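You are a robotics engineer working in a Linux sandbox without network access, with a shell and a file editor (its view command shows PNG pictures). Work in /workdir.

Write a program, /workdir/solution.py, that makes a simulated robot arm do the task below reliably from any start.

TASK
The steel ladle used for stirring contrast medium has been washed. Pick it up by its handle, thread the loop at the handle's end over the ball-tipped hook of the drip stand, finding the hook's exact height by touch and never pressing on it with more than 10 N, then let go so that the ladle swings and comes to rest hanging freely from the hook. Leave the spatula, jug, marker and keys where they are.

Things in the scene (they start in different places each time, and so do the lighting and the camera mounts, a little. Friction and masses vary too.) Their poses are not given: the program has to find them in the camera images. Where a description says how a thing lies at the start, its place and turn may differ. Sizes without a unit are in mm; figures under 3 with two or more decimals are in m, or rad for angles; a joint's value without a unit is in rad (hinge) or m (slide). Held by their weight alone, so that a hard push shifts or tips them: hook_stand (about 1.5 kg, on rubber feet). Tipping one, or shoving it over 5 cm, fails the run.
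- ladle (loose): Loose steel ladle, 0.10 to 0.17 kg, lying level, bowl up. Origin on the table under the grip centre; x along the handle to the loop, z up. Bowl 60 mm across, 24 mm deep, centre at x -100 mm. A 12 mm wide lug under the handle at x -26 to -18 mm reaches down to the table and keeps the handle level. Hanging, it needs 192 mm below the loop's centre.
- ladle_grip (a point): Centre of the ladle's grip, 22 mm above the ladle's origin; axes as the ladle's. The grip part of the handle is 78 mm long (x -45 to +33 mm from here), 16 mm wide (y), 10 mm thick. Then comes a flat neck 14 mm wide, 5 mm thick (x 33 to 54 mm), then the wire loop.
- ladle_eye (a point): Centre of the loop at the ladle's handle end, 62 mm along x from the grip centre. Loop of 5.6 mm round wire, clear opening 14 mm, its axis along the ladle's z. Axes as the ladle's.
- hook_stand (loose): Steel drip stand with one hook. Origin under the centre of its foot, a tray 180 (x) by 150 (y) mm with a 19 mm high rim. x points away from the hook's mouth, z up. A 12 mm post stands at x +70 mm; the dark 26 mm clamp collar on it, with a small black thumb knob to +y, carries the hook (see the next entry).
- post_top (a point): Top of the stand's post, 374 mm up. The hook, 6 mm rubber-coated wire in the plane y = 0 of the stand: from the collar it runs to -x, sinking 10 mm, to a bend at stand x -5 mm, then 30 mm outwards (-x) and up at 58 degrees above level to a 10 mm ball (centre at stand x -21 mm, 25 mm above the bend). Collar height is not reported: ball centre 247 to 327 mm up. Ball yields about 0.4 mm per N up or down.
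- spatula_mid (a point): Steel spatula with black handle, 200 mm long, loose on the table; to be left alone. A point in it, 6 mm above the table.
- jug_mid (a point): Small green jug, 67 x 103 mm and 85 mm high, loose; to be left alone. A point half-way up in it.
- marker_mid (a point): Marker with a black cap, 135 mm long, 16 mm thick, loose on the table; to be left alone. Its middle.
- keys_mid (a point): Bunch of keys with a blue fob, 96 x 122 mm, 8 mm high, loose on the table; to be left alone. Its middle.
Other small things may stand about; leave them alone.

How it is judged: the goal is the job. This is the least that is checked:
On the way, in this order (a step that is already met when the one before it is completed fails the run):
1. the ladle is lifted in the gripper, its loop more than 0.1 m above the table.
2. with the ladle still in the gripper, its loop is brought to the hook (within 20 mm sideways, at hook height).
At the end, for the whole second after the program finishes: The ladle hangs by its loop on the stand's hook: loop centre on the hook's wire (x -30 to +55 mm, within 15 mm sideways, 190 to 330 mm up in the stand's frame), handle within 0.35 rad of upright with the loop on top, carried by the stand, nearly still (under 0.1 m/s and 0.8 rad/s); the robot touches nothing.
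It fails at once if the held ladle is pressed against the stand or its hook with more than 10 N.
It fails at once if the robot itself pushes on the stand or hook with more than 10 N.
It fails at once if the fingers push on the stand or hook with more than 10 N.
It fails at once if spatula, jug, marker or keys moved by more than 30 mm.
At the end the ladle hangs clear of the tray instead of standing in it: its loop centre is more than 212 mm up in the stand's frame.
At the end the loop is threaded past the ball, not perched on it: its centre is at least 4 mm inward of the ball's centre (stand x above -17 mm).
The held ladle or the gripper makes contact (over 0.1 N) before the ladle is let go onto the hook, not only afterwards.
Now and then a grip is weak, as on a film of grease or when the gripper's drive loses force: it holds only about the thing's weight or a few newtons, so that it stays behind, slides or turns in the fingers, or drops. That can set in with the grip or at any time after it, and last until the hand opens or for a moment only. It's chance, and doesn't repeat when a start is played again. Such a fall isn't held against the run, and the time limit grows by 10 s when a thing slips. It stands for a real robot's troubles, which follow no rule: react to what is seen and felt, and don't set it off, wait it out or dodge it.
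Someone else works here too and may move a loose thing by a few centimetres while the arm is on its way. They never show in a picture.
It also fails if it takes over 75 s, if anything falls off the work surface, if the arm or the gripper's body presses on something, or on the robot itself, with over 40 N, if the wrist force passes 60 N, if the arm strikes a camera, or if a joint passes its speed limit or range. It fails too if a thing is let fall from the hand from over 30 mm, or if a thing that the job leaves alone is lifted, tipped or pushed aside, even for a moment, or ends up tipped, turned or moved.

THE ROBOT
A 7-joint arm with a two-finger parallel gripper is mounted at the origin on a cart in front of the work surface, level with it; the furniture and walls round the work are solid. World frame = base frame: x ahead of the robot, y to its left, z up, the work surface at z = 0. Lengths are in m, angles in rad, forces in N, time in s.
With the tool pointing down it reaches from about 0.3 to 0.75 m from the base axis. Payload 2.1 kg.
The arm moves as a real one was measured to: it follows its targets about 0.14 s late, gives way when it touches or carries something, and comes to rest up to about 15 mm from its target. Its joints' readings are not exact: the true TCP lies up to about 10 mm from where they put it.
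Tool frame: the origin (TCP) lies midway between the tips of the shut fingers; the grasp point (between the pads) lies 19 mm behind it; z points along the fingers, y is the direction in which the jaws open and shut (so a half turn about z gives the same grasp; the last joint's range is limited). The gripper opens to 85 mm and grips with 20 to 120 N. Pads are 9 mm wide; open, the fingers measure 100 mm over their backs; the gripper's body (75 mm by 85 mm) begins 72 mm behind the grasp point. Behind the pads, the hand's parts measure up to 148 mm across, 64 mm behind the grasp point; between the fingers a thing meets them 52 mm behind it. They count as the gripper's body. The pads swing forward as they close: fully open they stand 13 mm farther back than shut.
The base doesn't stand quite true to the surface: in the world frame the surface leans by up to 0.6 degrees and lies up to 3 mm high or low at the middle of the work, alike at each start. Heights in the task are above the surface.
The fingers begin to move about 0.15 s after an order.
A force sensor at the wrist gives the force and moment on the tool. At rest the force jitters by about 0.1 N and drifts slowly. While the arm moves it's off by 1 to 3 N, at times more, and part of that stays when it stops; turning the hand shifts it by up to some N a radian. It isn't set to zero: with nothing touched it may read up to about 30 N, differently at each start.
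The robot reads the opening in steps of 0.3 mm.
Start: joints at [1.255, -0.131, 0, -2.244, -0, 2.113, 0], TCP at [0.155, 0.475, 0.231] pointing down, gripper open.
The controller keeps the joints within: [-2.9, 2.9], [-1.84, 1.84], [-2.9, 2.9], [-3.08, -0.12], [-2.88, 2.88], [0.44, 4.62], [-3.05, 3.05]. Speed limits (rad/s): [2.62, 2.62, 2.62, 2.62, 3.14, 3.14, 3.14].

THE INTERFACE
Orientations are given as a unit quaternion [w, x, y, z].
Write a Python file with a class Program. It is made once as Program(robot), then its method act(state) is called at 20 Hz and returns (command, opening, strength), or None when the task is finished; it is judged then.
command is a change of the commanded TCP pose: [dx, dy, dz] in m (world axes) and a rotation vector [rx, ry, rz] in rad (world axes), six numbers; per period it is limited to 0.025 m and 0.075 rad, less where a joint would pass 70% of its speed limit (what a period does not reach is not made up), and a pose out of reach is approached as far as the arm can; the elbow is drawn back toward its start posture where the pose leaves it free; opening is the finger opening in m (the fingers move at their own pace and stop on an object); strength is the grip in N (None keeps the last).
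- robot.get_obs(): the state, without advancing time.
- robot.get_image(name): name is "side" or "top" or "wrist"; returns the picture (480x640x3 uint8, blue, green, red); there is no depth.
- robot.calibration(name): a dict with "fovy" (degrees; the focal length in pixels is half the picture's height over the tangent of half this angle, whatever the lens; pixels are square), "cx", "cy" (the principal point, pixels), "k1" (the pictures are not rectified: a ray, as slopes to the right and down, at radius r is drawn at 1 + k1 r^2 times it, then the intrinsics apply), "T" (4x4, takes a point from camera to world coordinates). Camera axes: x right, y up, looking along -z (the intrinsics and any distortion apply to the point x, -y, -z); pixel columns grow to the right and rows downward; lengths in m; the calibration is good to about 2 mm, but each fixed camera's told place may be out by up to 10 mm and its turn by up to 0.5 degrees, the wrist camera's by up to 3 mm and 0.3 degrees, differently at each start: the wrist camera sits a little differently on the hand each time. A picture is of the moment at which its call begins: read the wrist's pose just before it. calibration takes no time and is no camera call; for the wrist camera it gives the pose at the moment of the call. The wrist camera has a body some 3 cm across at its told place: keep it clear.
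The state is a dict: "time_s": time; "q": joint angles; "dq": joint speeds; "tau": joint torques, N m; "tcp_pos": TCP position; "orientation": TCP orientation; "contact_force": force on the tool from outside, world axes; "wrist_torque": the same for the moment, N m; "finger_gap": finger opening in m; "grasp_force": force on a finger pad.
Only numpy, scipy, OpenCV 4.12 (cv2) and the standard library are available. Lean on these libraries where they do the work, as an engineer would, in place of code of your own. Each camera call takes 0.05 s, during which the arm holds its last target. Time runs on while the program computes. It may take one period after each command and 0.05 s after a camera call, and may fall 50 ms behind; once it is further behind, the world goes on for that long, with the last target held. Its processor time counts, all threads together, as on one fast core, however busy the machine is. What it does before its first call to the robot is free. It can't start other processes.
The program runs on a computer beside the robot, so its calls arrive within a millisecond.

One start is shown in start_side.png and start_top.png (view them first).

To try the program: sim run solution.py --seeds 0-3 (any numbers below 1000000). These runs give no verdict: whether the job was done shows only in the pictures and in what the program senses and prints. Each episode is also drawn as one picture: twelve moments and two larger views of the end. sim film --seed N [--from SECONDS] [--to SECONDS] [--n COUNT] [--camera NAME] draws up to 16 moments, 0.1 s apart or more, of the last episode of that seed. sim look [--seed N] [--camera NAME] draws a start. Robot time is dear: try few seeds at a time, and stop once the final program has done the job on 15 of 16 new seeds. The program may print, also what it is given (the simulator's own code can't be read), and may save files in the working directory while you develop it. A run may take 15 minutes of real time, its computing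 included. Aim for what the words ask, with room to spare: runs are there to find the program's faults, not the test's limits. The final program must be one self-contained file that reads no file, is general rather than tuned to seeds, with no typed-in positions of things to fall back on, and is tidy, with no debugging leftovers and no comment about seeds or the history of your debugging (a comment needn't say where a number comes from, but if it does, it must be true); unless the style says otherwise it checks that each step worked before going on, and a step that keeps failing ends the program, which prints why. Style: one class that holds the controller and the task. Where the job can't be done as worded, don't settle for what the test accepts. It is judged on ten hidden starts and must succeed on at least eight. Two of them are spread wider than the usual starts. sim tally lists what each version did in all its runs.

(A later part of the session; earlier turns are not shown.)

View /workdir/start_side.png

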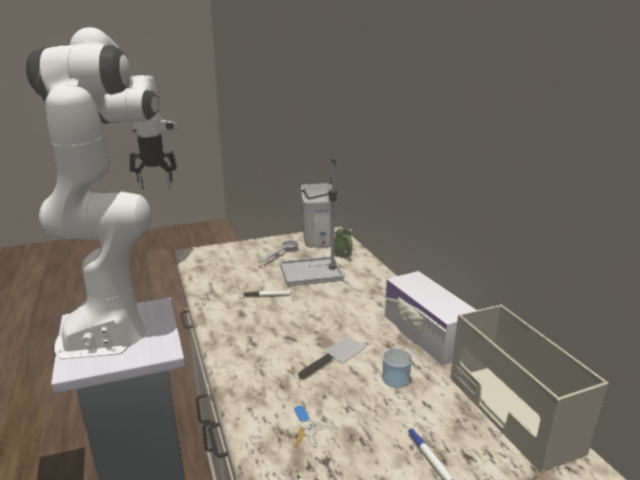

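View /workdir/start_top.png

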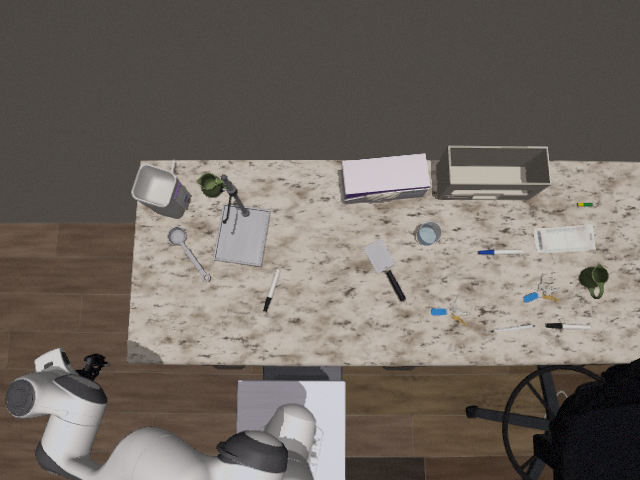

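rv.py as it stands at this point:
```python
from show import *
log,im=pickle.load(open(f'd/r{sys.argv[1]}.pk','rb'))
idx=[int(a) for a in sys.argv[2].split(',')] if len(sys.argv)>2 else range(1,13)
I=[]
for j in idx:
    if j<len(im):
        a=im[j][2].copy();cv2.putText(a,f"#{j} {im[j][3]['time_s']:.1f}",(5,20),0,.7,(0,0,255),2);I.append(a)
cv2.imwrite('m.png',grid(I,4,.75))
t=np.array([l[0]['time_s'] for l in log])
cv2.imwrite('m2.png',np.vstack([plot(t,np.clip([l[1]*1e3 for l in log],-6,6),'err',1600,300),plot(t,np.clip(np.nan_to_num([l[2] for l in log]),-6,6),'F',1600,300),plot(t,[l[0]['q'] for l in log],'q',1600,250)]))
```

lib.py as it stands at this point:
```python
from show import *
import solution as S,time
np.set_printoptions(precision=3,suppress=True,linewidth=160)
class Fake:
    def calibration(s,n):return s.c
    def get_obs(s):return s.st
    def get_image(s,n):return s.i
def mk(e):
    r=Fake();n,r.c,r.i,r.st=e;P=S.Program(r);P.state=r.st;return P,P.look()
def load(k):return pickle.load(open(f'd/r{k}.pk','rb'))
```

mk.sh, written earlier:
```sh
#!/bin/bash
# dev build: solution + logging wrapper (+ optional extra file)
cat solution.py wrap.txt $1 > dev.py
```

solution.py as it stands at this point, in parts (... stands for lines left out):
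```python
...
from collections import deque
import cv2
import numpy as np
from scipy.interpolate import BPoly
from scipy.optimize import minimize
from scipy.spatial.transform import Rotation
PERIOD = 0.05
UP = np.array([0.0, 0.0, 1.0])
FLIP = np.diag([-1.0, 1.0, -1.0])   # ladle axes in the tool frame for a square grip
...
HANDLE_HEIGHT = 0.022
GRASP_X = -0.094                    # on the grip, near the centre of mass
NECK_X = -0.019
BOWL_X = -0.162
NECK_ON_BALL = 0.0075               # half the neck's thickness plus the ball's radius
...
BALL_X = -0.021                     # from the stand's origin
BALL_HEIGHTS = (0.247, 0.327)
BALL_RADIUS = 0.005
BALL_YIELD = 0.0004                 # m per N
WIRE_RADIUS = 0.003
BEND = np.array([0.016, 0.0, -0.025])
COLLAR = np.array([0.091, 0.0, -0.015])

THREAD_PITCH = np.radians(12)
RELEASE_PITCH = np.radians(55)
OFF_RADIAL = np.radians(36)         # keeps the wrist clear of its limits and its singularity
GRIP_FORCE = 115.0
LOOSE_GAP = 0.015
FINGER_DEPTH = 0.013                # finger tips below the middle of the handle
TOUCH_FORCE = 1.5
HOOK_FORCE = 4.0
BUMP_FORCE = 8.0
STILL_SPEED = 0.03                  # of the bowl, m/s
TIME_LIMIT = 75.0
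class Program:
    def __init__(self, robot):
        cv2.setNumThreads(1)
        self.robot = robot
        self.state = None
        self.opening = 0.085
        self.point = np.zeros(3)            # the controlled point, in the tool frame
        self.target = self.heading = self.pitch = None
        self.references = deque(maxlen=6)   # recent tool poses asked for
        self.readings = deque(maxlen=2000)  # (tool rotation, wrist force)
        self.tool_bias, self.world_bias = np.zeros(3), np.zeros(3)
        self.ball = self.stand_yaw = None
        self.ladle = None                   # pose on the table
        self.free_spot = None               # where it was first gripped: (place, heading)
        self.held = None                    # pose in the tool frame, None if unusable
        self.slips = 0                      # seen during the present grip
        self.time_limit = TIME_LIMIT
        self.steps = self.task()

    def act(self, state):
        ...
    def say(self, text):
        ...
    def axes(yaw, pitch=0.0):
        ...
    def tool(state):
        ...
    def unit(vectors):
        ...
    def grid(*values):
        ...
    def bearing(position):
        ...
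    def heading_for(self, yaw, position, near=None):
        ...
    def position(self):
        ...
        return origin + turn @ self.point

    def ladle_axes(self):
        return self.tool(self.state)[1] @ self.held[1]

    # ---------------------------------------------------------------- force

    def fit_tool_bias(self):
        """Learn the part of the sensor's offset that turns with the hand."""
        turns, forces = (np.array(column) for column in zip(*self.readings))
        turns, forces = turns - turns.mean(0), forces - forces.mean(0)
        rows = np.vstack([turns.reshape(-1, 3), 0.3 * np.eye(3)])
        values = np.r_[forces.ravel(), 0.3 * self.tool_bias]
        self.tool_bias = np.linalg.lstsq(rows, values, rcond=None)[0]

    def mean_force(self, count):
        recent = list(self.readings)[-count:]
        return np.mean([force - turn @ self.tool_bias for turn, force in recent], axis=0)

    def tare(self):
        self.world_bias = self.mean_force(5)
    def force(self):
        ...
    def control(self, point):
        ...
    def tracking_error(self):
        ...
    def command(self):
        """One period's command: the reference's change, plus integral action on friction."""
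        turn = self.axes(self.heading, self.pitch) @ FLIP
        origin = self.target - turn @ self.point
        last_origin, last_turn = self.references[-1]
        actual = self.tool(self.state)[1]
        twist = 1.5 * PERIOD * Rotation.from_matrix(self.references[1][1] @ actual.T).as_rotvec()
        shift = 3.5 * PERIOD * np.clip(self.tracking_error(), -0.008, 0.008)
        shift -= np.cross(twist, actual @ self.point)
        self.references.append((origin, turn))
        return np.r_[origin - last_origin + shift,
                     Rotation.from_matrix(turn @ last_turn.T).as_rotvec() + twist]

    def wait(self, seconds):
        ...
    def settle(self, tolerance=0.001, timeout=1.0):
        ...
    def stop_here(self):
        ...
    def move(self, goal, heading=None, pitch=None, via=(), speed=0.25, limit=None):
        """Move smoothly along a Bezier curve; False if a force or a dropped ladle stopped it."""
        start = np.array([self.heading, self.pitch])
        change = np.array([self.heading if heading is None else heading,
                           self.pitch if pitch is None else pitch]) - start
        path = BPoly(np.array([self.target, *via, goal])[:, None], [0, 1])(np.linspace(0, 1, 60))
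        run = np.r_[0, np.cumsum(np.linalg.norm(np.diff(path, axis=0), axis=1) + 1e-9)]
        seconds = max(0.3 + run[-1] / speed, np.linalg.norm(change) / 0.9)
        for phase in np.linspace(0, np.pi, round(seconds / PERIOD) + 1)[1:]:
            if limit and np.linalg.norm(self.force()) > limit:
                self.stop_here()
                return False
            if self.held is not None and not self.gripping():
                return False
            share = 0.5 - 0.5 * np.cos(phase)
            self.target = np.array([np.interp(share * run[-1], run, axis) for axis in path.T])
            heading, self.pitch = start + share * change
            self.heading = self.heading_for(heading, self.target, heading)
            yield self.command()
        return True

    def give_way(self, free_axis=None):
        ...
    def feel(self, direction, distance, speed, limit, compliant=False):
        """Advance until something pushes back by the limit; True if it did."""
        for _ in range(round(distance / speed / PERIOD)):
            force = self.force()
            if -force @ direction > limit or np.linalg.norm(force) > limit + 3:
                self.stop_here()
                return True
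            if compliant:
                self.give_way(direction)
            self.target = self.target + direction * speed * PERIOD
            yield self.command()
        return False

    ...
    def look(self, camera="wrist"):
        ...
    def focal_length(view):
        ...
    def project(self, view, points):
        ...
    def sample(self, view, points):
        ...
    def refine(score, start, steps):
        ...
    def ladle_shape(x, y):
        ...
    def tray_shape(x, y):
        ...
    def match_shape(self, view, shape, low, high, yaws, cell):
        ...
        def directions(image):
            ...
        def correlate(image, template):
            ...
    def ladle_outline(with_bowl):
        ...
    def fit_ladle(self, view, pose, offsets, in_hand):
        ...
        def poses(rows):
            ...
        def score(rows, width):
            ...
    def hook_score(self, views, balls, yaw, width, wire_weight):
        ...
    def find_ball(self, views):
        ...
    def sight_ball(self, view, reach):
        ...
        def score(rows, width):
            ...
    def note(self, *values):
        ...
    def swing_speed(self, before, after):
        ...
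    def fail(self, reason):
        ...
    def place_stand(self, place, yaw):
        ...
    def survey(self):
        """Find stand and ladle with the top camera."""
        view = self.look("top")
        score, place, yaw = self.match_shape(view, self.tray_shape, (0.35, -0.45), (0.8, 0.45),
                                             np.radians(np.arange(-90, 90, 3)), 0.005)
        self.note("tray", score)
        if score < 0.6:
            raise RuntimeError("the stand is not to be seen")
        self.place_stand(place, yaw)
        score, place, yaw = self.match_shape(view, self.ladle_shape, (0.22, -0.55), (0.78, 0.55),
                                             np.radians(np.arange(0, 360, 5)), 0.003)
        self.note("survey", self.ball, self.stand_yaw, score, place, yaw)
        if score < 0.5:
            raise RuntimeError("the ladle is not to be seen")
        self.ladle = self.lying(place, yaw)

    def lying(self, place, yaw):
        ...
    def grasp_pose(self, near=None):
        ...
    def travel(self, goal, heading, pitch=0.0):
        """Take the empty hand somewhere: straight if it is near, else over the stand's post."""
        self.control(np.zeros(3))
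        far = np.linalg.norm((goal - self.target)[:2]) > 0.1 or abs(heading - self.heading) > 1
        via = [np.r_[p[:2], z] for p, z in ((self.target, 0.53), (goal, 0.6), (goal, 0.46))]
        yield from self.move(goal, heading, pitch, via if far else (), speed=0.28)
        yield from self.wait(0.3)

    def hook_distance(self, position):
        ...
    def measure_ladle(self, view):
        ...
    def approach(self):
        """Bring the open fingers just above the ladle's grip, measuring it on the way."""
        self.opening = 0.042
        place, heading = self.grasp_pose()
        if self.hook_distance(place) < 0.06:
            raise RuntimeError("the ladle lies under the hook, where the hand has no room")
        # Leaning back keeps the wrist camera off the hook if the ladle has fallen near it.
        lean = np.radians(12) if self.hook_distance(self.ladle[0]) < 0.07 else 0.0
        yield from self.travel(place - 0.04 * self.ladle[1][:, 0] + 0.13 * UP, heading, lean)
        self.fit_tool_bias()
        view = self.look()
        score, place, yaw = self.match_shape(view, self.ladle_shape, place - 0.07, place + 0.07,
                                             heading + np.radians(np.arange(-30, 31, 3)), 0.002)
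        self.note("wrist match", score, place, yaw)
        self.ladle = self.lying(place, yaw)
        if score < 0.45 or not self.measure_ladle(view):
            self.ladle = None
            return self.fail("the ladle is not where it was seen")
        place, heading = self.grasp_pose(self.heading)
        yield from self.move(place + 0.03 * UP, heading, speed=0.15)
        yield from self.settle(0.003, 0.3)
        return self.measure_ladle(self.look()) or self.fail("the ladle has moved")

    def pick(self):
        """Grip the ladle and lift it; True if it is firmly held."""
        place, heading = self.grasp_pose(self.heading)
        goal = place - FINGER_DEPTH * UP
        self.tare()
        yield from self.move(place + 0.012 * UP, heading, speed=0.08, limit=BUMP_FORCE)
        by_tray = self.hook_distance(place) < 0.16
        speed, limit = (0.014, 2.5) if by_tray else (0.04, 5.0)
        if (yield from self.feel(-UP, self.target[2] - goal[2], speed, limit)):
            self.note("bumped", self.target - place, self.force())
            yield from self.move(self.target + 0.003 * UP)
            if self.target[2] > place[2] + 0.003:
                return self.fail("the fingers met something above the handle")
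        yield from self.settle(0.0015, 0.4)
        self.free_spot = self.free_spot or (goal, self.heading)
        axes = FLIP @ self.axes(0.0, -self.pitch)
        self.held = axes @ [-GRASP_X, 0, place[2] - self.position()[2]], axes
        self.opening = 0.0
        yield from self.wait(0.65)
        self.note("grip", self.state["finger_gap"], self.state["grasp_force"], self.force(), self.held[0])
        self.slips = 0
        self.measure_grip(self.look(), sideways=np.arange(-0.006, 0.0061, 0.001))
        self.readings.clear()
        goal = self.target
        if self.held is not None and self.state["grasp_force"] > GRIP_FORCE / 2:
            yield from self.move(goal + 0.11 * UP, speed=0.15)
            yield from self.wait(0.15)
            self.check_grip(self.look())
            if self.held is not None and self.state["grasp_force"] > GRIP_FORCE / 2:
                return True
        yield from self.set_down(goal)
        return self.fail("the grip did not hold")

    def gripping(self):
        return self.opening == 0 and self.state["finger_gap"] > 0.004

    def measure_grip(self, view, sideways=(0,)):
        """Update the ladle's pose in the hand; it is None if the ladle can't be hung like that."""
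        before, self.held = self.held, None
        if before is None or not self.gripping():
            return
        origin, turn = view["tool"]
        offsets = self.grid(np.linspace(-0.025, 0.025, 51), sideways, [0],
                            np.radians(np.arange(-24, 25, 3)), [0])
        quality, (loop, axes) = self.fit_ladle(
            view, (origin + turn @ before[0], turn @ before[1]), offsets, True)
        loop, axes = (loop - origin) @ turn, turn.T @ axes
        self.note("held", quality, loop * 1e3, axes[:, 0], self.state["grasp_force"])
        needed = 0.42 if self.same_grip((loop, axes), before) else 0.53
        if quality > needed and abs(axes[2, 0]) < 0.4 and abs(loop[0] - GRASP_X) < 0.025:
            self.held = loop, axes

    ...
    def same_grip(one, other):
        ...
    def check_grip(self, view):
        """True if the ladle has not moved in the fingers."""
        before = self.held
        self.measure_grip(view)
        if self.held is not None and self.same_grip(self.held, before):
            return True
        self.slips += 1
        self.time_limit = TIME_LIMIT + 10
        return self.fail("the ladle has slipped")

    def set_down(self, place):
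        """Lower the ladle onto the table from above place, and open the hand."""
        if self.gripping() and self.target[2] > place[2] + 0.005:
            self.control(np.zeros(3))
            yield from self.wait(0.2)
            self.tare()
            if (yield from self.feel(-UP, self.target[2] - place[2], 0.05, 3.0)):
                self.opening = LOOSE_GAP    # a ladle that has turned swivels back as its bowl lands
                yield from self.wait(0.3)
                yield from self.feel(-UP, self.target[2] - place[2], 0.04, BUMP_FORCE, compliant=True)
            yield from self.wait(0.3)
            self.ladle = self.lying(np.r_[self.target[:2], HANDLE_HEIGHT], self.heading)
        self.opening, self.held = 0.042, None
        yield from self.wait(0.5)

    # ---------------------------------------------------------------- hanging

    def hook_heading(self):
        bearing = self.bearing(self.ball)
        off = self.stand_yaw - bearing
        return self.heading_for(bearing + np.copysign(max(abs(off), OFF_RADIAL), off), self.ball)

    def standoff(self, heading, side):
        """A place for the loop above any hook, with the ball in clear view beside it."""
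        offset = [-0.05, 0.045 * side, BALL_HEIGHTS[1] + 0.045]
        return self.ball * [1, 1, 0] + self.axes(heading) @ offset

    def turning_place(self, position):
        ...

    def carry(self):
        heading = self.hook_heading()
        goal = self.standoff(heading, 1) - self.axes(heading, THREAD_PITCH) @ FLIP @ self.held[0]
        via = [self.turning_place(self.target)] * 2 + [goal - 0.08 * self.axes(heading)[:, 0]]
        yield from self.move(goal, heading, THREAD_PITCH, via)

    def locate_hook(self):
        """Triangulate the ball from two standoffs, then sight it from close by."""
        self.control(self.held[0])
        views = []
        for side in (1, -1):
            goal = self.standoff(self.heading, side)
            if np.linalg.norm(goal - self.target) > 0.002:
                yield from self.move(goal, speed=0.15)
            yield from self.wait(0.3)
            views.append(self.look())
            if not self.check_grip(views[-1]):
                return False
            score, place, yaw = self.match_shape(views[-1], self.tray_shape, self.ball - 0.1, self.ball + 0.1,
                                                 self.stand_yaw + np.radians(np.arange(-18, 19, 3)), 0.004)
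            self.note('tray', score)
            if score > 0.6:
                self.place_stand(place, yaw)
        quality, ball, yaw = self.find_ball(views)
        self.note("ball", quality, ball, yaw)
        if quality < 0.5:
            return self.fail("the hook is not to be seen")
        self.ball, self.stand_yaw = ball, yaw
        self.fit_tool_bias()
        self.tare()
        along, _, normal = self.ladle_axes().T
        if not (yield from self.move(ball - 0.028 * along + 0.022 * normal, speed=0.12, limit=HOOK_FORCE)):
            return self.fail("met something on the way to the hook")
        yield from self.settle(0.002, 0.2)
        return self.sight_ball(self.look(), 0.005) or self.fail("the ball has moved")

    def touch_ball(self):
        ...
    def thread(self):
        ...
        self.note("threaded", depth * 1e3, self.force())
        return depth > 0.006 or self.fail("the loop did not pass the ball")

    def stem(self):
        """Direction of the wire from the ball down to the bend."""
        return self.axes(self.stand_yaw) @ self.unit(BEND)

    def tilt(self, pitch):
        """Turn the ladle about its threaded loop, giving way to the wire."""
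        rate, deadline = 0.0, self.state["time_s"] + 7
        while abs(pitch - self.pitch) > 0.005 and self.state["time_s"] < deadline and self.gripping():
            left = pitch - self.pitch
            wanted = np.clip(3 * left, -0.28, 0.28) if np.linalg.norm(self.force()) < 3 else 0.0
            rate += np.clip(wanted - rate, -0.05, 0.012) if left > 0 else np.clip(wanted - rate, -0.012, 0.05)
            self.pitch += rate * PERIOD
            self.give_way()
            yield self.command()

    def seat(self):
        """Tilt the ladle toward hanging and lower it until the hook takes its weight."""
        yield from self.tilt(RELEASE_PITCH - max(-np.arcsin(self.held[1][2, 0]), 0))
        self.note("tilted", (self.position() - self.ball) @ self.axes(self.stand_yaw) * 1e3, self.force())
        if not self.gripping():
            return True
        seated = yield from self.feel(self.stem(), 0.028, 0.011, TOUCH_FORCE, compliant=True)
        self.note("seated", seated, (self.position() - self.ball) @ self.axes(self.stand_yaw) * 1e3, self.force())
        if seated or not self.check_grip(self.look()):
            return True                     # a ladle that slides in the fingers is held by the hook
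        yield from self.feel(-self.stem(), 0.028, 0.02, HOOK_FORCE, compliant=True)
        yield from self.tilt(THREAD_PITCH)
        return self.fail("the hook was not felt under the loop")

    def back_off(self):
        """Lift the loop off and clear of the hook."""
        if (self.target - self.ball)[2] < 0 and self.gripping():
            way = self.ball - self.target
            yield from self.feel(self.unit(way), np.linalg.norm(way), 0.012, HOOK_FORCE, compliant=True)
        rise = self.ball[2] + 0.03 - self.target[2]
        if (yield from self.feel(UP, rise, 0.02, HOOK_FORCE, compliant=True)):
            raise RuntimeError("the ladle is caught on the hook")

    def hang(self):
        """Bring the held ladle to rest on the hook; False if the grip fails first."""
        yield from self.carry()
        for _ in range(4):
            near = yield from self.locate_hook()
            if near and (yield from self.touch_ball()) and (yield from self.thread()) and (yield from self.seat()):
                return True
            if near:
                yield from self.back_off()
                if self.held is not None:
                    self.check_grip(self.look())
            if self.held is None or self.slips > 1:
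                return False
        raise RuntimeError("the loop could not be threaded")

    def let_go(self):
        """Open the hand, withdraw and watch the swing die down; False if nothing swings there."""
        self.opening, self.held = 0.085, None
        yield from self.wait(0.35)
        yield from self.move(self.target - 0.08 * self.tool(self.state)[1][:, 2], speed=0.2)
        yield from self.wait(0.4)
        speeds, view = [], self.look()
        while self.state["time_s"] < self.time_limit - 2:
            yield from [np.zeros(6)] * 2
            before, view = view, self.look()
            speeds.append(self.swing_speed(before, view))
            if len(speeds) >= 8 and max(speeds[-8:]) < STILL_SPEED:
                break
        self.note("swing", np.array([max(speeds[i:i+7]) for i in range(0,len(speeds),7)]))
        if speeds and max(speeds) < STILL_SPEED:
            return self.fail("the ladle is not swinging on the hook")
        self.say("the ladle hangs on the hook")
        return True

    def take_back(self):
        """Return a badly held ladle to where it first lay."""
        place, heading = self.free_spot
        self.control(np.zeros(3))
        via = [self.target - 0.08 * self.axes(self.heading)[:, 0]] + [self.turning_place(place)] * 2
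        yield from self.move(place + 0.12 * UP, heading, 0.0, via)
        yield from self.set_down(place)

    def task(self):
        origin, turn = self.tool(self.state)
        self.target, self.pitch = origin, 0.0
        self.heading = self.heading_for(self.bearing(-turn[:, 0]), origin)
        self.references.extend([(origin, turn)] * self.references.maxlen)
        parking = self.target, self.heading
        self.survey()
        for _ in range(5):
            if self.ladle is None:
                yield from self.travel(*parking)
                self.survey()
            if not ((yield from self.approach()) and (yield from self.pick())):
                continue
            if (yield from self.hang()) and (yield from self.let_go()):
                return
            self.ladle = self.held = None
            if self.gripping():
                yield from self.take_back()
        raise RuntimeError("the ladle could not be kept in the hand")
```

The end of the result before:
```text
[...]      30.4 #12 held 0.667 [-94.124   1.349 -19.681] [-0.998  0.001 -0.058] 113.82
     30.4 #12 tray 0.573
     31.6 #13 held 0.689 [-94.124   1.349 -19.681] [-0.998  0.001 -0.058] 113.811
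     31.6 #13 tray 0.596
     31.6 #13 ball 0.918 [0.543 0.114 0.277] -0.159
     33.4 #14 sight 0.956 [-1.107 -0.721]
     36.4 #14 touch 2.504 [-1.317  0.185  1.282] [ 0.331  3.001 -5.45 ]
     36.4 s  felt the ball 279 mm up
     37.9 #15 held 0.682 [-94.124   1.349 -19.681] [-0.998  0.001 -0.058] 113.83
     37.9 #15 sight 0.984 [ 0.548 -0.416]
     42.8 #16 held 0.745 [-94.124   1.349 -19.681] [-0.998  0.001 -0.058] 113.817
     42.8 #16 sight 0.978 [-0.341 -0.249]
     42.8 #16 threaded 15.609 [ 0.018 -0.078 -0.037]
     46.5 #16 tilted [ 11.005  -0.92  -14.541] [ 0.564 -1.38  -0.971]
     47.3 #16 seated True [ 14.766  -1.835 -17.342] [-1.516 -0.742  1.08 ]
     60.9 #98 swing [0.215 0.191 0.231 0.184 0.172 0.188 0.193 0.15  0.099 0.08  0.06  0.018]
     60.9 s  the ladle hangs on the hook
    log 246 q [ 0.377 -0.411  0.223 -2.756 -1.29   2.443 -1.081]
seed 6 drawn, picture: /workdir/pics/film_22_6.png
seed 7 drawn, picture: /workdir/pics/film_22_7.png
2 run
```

```bash
cd /workdir; python3 rv.py 671 8,9,10,11,15,16,17,18,22,30,40,43; python3 -c "
from lib import *
PL=[]
for k,a,b in (('671',34,48),('246',34,49),('214',17,32)):
    log,im=load(k);log=[l for l in log if a<l[0]['time_s']<b];t=np.array([l[0]['time_s'] for l in log])
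    PL.append(np.hstack([plot(t,[l[2] for l in log],'F',900,300),plot(t,np.clip([l[1]*1e3 for l in log],-8,8),'err',900,300)]))
cv2.imwrite('m2.png',np.vstack(PL))"
```

View /workdir/m.png

View /workdir/m2.png

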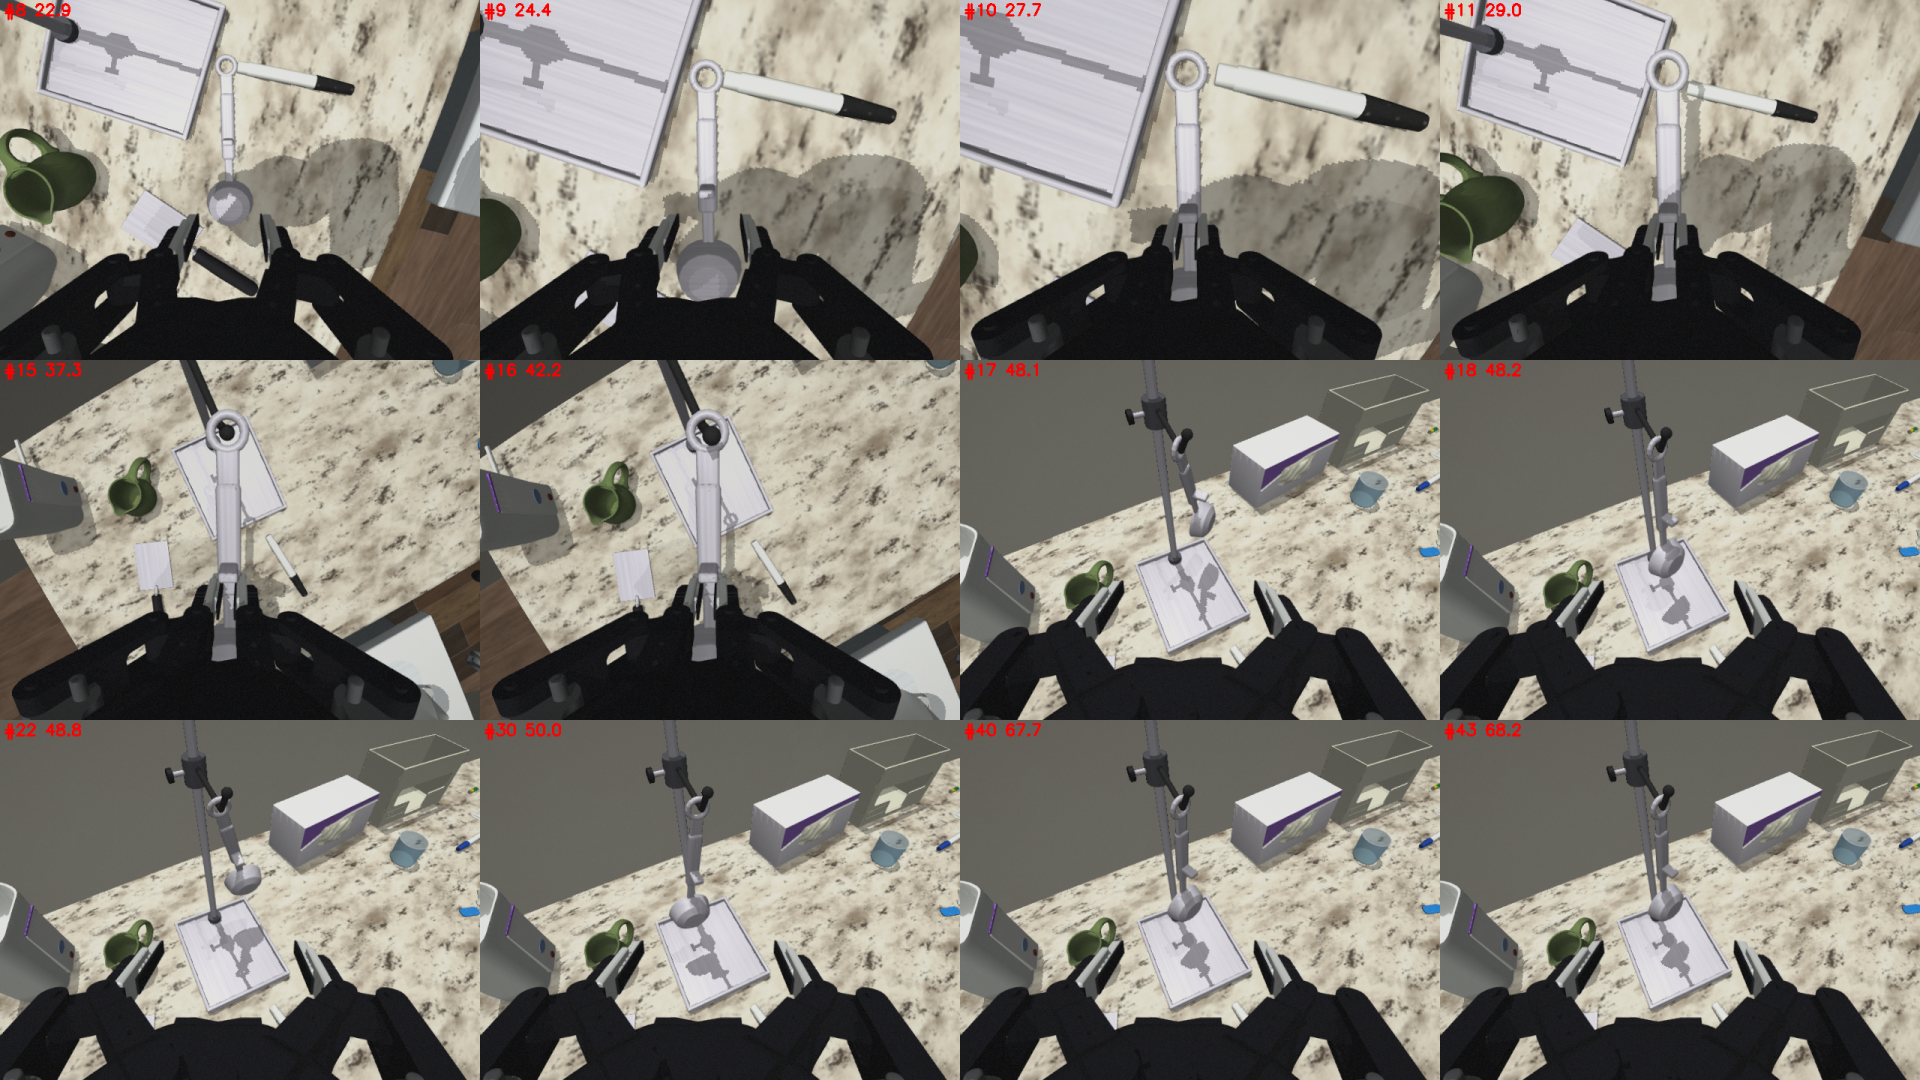

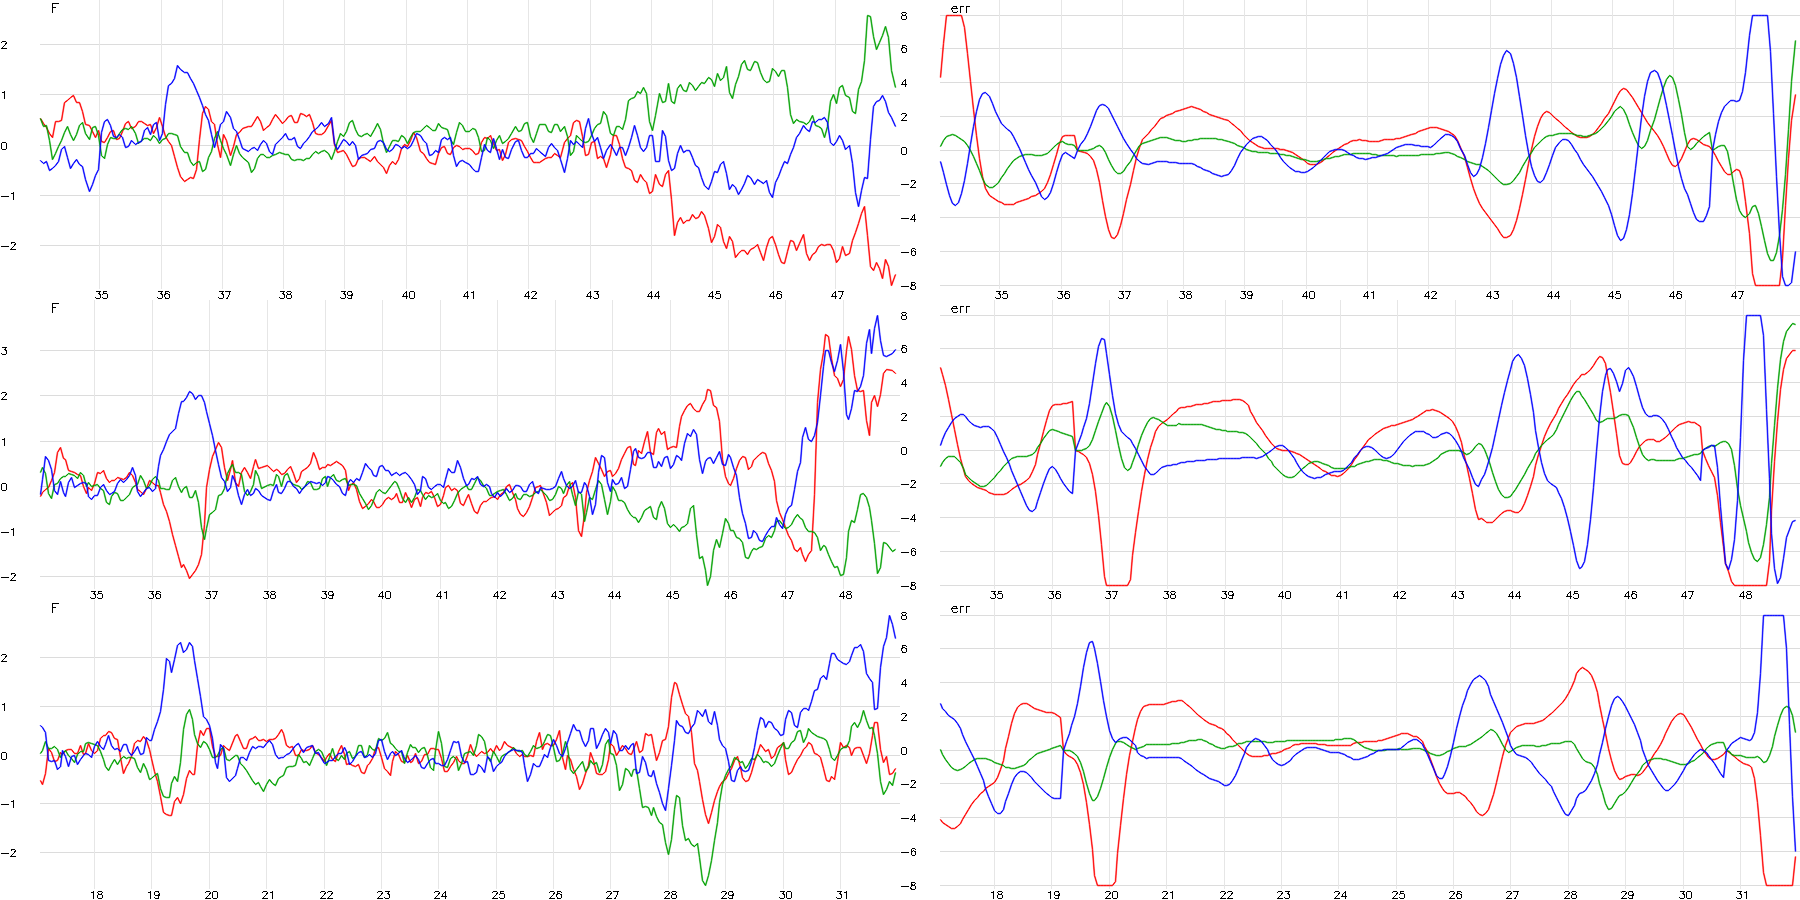

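```bash
cd /workdir; cat > t7.py <<'E'
from lib import *
for k in ('671','246','214','178','728'):
    log,im=load(k);t=np.array([l[0]['time_s'] for l in log]);g=np.array([l[0]['finger_gap'] for l in log]);z=np.array([l[0]['tcp_pos'][2] for l in log])
    R=np.array([S.Program.tool(l[0])[1] for l in log]);F=np.array([l[0]['contact_force'] for l in log]);Pp=np.array([l[0]['tcp_pos'] for l in log])
    acc=np.linalg.norm(np.gradient(np.gradient(Pp,t,axis=0),t,axis=0),axis=1)
    held=(g<.02)&(g>.005);pit=np.arccos(-R[:,2,2]);tt=t[np.argmax(pit>.3)]-8
    def fit(m,wt=None):
        A=[];y=[]
        for h in (held,~held):
            s=m&h&(z>.05)
            if s.sum(): A.append((R[s]-R[s].mean(0)).reshape(-1,3));y.append((F[s]-F[s].mean(0)).ravel())
        return np.linalg.lstsq(np.vstack(A+[.5*np.eye(3)]),np.concatenate(y+[np.zeros(3)]),rcond=None)[0]
    print(k,'all',fit(t>0),'cum',fit(t<tt),'slow',fit((t<tt)&(acc<.25)))
E
python3 t7.py; cat > k3.py <<'E'
exec(open('k2.py').read().split('for r,z')[0])
eye=np.array([-.094,0,-.012])
for r,z in ((.44,.247),(.47,.247),(.5,.247),(.44,.33),(.74,.33),(.74,.247)):
  for d in (36,45,60):
    az=np.radians(d);P=np.array([r,0,z-.015]);R=RR(az,.2)
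    q=q0.copy();q[0]=0;q[6]=2.7
    q,_=ik(P-R@eye,R,q)
    for i in range(30):q=step(q,P-R@eye,R,.1)
    Q=[q]
    for pi in np.linspace(.2,.96,40):
        R=RR(az,pi);Q.append(step(Q[-1],P-R@eye,R,.03))
    a=Q[-1]
    for u in np.linspace(0,.08,20):Q.append(step(Q[-1],P-R@eye-u*R[:,2],R,.03))
    Q=np.array(Q);print(r,z,d,a.round(2),Q[-1].round(2),'q4min',Q[:,3].min().round(2),fk(Q[-1],TOOL,True)[1][5][:3,3])
E
python3 k3.py
```

```text
671 all [1.988 0.276 0.785] cum [2.041 0.23  1.603] slow [1.926 0.196 0.299]
246 all [ 0.73   0.692 -1.428] cum [ 0.807  0.788 -0.968] slow [ 0.882  0.723 -0.864]
214 all [-1.284  1.543 -1.882] cum [-1.076  1.521 -1.188] slow [-1.051  1.587 -1.757]
178 all [-0.056  0.742 -0.505] cum [0.04  0.765 0.256] slow [ 0.023  0.731 -0.132]
728 all [ 3.286 -0.468  0.451] cum [ 3.379 -0.539  0.753] slow [ 3.3   -0.45   0.246]
0.44 0.247 36 [ 0.61 -0.89 -1.18 -3.07  0.84  3.05  1.11] [-0.09 -0.9  -0.79 -3.13  0.65  2.56  1.27] q4min -3.13 [ 0.116 -0.131  0.386]
0.44 0.247 45 [ 0.29 -0.43 -0.84 -2.89  1.21  2.49  0.77] [-0.15 -0.59 -0.68 -2.93  0.85  2.29  0.98] q4min -2.93 [ 0.158 -0.179  0.405]
0.44 0.247 60 [-0.14 -0.11 -0.47 -2.67  1.12  2.07  0.66] [-0.35 -0.2  -0.46 -2.62  0.9   1.93  0.75] q4min -2.71 [ 0.23  -0.245  0.418]
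0.47 0.247 36 [ 0.78 -0.8  -1.2  -2.93  1.2   3.04  0.85] [ 0.06 -0.78 -0.77 -3.05  0.85  2.62  1.17] q4min -3.05 [ 0.152 -0.131  0.394]
0.47 0.247 45 [ 0.19 -0.26 -0.68 -2.8   1.36  2.38  0.71] [-0.14 -0.46 -0.59 -2.85  1.    2.27  0.92] q4min -2.85 [ 0.192 -0.179  0.409]
0.47 0.247 60 [-0.19 -0.03 -0.37 -2.59  1.17  2.06  0.67] [-0.38 -0.13 -0.37 -2.55  0.97  1.92  0.75] q4min -2.63 [ 0.259 -0.245  0.418]
0.5 0.247 36 [ 0.45 -0.31 -0.81 -2.8   1.62  2.58  0.66] [ 0.02 -0.58 -0.6  -2.94  1.16  2.53  0.99] q4min -2.94 [ 0.193 -0.132  0.405]
0.5 0.247 45 [ 0.07 -0.15 -0.51 -2.71  1.44  2.32  0.71] [-0.18 -0.35 -0.48 -2.77  1.13  2.24  0.87] q4min -2.77 [ 0.225 -0.18   0.411]
0.5 0.247 60 [-0.25  0.03 -0.27 -2.51  1.2   2.06  0.69] [-0.42 -0.06 -0.28 -2.48  1.02  1.93  0.76] q4min -2.54 [ 0.289 -0.245  0.417]
0.44 0.33 36 [ 0.2  -0.91 -0.71 -3.07  0.73  2.75  1.45] [-0.24 -1.07 -0.57 -3.05  0.57  2.33  1.53] q4min -3.08 [ 0.103 -0.136  0.451]
0.44 0.33 45 [ 0.1  -0.69 -0.65 -2.92  0.88  2.46  1.19] [-0.22 -0.8  -0.59 -2.87  0.68  2.17  1.29] q4min -2.92 [ 0.14  -0.181  0.468]
0.44 0.33 60 [-0.1  -0.35 -0.51 -2.67  0.93  2.05  0.94] [-0.27 -0.4  -0.52 -2.57  0.77  1.86  0.99] q4min -2.67 [ 0.213 -0.246  0.488]
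0.74 0.33 36 [-0.36  0.2   0.18 -2.1   1.45  2.53  1.14] [-0.4   0.02  0.1  -2.22  1.35  2.4   1.21] q4min -2.22 [ 0.42  -0.131  0.474]
0.74 0.33 45 [-0.46  0.28  0.22 -2.    1.28  2.37  1.15] [-0.53  0.13  0.15 -2.08  1.21  2.23  1.19] q4min -2.08 [ 0.445 -0.179  0.475]
0.74 0.33 60 [-0.59  0.45  0.29 -1.75  1.01  2.12  1.17] [-0.69  0.37  0.27 -1.75  0.97  1.97  1.19] q4min -1.76 [ 0.502 -0.249  0.475]
0.74 0.247 36 [-0.52  0.38  0.36 -2.08  1.58  2.6   0.91] [-0.55  0.17  0.26 -2.23  1.5   2.46  0.98] q4min -2.23 [ 0.434 -0.133  0.405]
0.74 0.247 45 [-0.59  0.44  0.37 -1.99  1.34  2.47  0.98] [-0.65  0.27  0.3  -2.1   1.29  2.32  1.02] q4min -2.1 [ 0.456 -0.179  0.403]
0.74 0.247 60 [-0.65  0.59  0.38 -1.77  1.01  2.23  1.06] [-0.75  0.49  0.35 -1.79  0.96  2.09  1.08] q4min -1.79 [ 0.508 -0.247  0.399]
```

```bash
cd /workdir; cat ed.py - > ed1.py <<'E'
rep('''        self.readings = deque(maxlen=2000)  # (tool rotation, wrist force)
''','''        self.readings = []                  # (tool rotation, wrist force) of every period
        self.bias_rows, self.bias_values = 0.5 * np.eye(3), np.zeros(3)
''')
a=s.index("    def fit_tool_bias");b=s.index("    def mean_force")
s=s[:a]+'''    def learn_bias(self, first):
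        """Learn the part of the sensor's offset that turns with the hand.

        The readings from index first on must be free of contact and under one load.
        """
        turns, forces = (np.array(column) for column in zip(*self.readings[first:]))
        self.bias_rows = np.vstack([self.bias_rows, (turns - turns.mean(0)).reshape(-1, 3)])
        self.bias_values = np.r_[self.bias_values, (forces - forces.mean(0)).ravel()]
        self.tool_bias = np.linalg.lstsq(self.bias_rows, self.bias_values, rcond=None)[0]

'''+s[b:]
rep("recent = list(self.readings)[-count:]","recent = self.readings[-count:]")
rep("        self.readings.clear()\n","")
rep('''heading, lean)
        self.fit_tool_bias()
''','''heading, lean)
''')
rep('''        self.fit_tool_bias()
        self.tare()
        along''','''        self.tare()
        along''')
rep('''        via = [np.r_[p[:2], z] for p, z in ((self.target, 0.53), (goal, 0.6), (goal, 0.46))]
        yield from self.move(goal, heading, pitch, via if far else (), speed=0.28)
        yield from self.wait(0.3)
''','''        within_reach = goal * min(1, 0.55 / np.linalg.norm(goal[:2]))
        via = [np.r_[p[:2], z] for p, z in ((self.target, 0.53), (within_reach, 0.6), (goal, 0.46))]
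        first = len(self.readings)
        yield from self.move(goal, heading, pitch, via if far else (), speed=0.28)
        yield from self.settle(0.012)
        self.learn_bias(first)
''')
rep('''        yield from self.move(goal, heading, THREAD_PITCH, via)
''','''        first = len(self.readings)
        if (yield from self.move(goal, heading, THREAD_PITCH, via)):
            yield from self.wait(0.2)
            self.learn_bias(first)
''')
rep("np.clip(self.tracking_error(), -0.008, 0.008)","np.clip(self.tracking_error(), -0.01, 0.01)")
rep("OFF_RADIAL = np.radians(36)         # keeps the wrist clear of its limits and its singularity\n","")
rep('''        bearing = self.bearing(self.ball)
        off = self.stand_yaw - bearing
        return self.heading_for(bearing + np.copysign(max(abs(off), OFF_RADIAL), off), self.ball)
''','''        """Along the hook, but slanted enough to the arm for wrist and elbow to make the tilt."""
        bearing = self.bearing(self.ball)
        slant = self.stand_yaw - bearing
        least = np.radians(np.interp(np.linalg.norm(self.ball[:2]), [0.47, 0.54], [45, 36]))
        return self.heading_for(bearing + np.copysign(max(abs(slant), least), slant), self.ball)
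''')
rep("def standoff(self, heading, side):","def standoff(self, heading, side, back=0.05):")
rep("offset = [-0.05, 0.045 * side","offset = [-back, 0.045 * side")
rep("def locate_hook(self):","def locate_hook(self, back):")
rep("goal = self.standoff(self.heading, side)","goal = self.standoff(self.heading, side, back)")
rep('''                yield from self.move(goal, speed=0.15)
            yield from self.wait(0.3)
''','''                yield from self.move(goal, speed=0.15)
                yield from self.wait(0.3)
''')
rep('''        for _ in range(4):
            near = yield from self.locate_hook()
''','''        for back in (0.05, 0.04, 0.065, 0.03):
            near = yield from self.locate_hook(back)
''')
rep('''                yield from self.back_off()
                if self.held is not None:
                    self.check_grip(self.look())
            if self.held is None or self.slips > 1:
''','''                if not self.gripping():
                    return True             # it may well have dropped onto the hook
                yield from self.back_off()
                if self.held is not None:
                    self.check_grip(self.look())
            if not self.firm() or self.slips > 1:
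''')
rep('''"""Bring the held ladle to rest on the hook; False if the grip fails first."""''','''"""Put the held ladle's loop on the hook; False if the grip fails before that."""''')
rep("if (self.target - self.ball)[2] < 0 and self.gripping():\n            way = self.ball - self.target\n","way = self.ball - self.target\n        if way[2] > 0 and np.linalg.norm(way[:2]) < 0.014:\n")
rep("if score < 0.6:\n            raise","if score < 0.5:\n            raise")
rep("if score > 0.6:","if score > 0.5:")
rep('''        if self.held is not None and self.state["grasp_force"] > GRIP_FORCE / 2:
            yield from self.move(goal''','''        if self.firm():
            yield from self.move(goal''')
rep('''            if self.held is not None and self.state["grasp_force"] > GRIP_FORCE / 2:
''','''            if self.firm():
''')
rep('''    def measure_grip''','''    def firm(self):
        return self.held is not None and self.gripping() and self.state["grasp_force"] > GRIP_FORCE / 2

    def measure_grip''')
rep('''"""True if the ladle has not moved in the fingers."""''','''"""True if the grip is firm and the ladle has not moved in it."""''')
rep("if self.held is not None and self.same_grip(self.held, before):","if self.firm() and self.same_grip(self.held, before):")
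rep('"the ladle has slipped"','"the grip has slipped or weakened"')
rep('''            yield from self.move(self.target + 0.003 * UP)
            if self.target[2] > place[2] + 0.003:''','''            yield from self.move(self.target + 0.005 * UP)
            if self.target[2] > place[2] + 0.005:''')
a=s.index("    def tilt");b=s.index("    def seat")
s=s[:a]+'''    def tilt(self, pitch):
        """Turn the ladle about its threaded loop, giving way to the wire."""
        sense, rate = np.sign(pitch - self.pitch), 0.0
        for _ in range(round(7 / PERIOD)):
            left = sense * (pitch - self.pitch)
            elbow_shut = sense > 0 and self.state["q"][3] < -2.95
            if left < 0.005 or elbow_shut or not self.gripping():
                break
            wanted = min(3 * left, 0.28) if np.linalg.norm(self.force()) < 3 else 0.0
            rate += np.clip(wanted - rate, -0.05, 0.012)
            self.pitch += sense * rate * PERIOD
            self.give_way()
            yield self.command()
        yield from self.wait(0.3)

'''+s[b:]
rep('''            return True
        seated = yield''','''            return True
        self.tare()
        seated = yield''')
a=s.index("    def let_go");b=s.index("    def take_back")
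s=s[:a]+'''    def let_go(self):
        """Open the hand, withdraw and watch the swing die down; False if nothing swings there."""
        self.opening, self.held = 0.085, None
        yield from self.wait(0.35)
        pitch = max(self.pitch, np.radians(40))
        clear, goal = (self.target + 0.08 * self.axes(self.heading, p)[:, 2] for p in (self.pitch, pitch))
        yield from self.move(goal, pitch=pitch, via=[clear], speed=0.2)
        yield from self.wait(0.4)
        speeds, view = [], self.look()
        while self.state["time_s"] < self.time_limit - 2:
            yield from [np.zeros(6)] * 2
            before, view = view, self.look()
            speeds.append(self.swing_speed(before, view))
            still = STILL_SPEED if self.state["time_s"] < TIME_LIMIT - 4 else 2 * STILL_SPEED
            if len(speeds) >= 8 and max(speeds[-8:]) < still:
                self.note("swing", np.array([max(speeds[i:i+7]) for i in range(0,len(speeds),7)]))
                return max(speeds) > STILL_SPEED or self.fail("nothing swings on the hook")
        raise RuntimeError("no time is left for the swing to die down")

'''+s[b:]
rep('''(yield from self.let_go()):
                return
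''','''(yield from self.let_go()):
                self.say("the ladle hangs at rest on the hook")
                return
''')
open('solution.py','w').write(s)
E
python3 ed1.py
cat > turn.txt <<'E'
Logged=Program
class Program(Logged):
    t0=None;done=False
    def carry(s):
        s.t0=s.t0 or s.state['time_s']+1.5
        return (yield from Logged.carry(s))
    def act(s,st):
        c=Logged.act(s,st)
        if c and s.t0 and not s.done and s.t0<st['time_s']:
            if c[1]>.02: s.done=True
            else:
                if st['time_s']<s.t0+.6: print('  F',round(st['grasp_force'],1),st['finger_gap'])
                return c[0],.0157,c[2]
        return c
E
./mk.sh turn.txt; sim run dev.py --seeds 9
```

```text
seed 9: stopped at 75.00 s: out of time (75.0 s, 1.84 s of it while the program computed)
  peaks (forces smoothed over 0.04 s; joint_speed as a share of its limit): {'wrist_N': 6.07, 'joint_speed': 0.45}; upsets: ['ladle was moved 22 mm at 4.9 s']
  printed:
      0.0 #0 tray 0.747
      0.0 #0 survey [0.554 0.082 0.287] 0.157 0.798 [ 0.406 -0.214  0.022] 5.76
      5.4 #1 wrist match 0.742 [ 0.382 -0.226  0.022] 5.763
      5.4 #1 fit 0.63 [ 0.465 -0.271  0.03 ] [ 0.88  -0.475  0.024]
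      7.1 #2 fit 0.567 [ 0.464 -0.272  0.031] [ 0.879 -0.475  0.031]
      9.5 #2 grip 0.01 109.233 [-0.498  0.226  2.193] [-0.094  0.    -0.012]
      9.5 #3 held 0.421 [-89.946   6.394 -47.62 ] [-0.919  0.067 -0.389] 109.233
     10.1 s  the grip did not hold
     17.0 #4 wrist match 0.789 [ 0.383 -0.23   0.022] -0.503
     17.0 #4 fit 0.658 [ 0.466 -0.272  0.03 ] [ 0.885 -0.464  0.031]
     18.8 #5 fit 0.608 [ 0.466 -0.272  0.031] [ 0.884 -0.467  0.034]
     21.2 #5 grip 0.01 115.123 [-0.253  0.39   1.324] [-0.094  0.    -0.012]
     21.2 #6 held 0.582 [-94.481  -7.237 -13.547] [-0.999 -0.039 -0.021] 115.123
     22.6 #7 held 0.663 [-94.268  -7.319 -15.005] [-0.995 -0.075 -0.064] 114.817
      F 114.9 0.009727999999999999
      F 114.9 0.009727999999999999
      F 114.9 0.009727999999999999
      F 114.9 0.009727999999999999
      F 18.6 0.015104
      F 8.8 0.015616
      F 8.5 0.015616
      F 8.6 0.015616
      F 8.6 0.015616
     24.6 #8 held 0.639 [-94.318  -7.894 -16.772] [-0.995 -0.077 -0.069] 8.572
     24.6 s  the grip has slipped or weakened
      F 8.6 0.015616
      F 8.6 0.015616
     34.4 #9 wrist match 0.82 [ 0.381 -0.228  0.022] 5.553
     34.4 #9 fit 0.635 [ 0.451 -0.292  0.029] [ 0.729 -0.684  0.025]
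     36.1 #10 fit 0.581 [ 0.451 -0.292  0.03 ] [ 0.729 -0.684  0.029]
     38.3 #10 grip 0.01 115.949 [ 0.101 -0.067  2.875] [-0.094  0.    -0.012]
     38.3 #11 held 0.634 [-91.413  -0.314 -12.931] [-1.     0.004 -0.017] 115.949
     39.7 #12 held 0.688 [-91.413  -0.314 -12.931] [-1.     0.004 -0.017] 115.525
     45.2 #13 held 0.637 [-91.413  -0.314 -12.931] [-1.     0.004 -0.017] 115.489
     45.2 #13 tray 0.632
     46.4 #14 held 0.618 [-91.413  -0.314 -12.931] [-1.     0.004 -0.017] 115.567
     46.4 #14 tray 0.73
     46.4 #14 ball 0.9 [0.543 0.083 0.315] 0.191
     47.9 #15 sight 0.892 [ 0.498 -0.051]
     51.3 #15 touch -1.191 [-1.017 -0.712  1.516] [-0.011  1.232 -0.541]
     51.3 s  felt the ball 313 mm up
     52.4 #16 held 0.632 [-91.413  -0.314 -12.931] [-1.     0.004 -0.017] 115.521
     52.4 #16 sight 0.939 [-0.043  0.427]
     57.3 #17 held 0.552 [-91.413  -0.314 -12.931] [-1.     0.004 -0.017] 115.512
     57.3 #17 sight 0.923 [ 0.346 -0.196]
     57.3 #17 threaded 15.357 [0.009 0.058 0.213]
     61.5 #17 tilted [  7.224  -0.708 -13.307] [-0.575 -0.787 -0.556]
     63.2 #17 seated True [ 15.794  -1.901 -24.811] [-0.097  0.637  1.835]
    log 085 q [-0.012 -0.492 -0.274 -2.771  1.235  2.428  1.146]
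seed 9 drawn, picture: /workdir/pics/film_23_9.png
1 run
```

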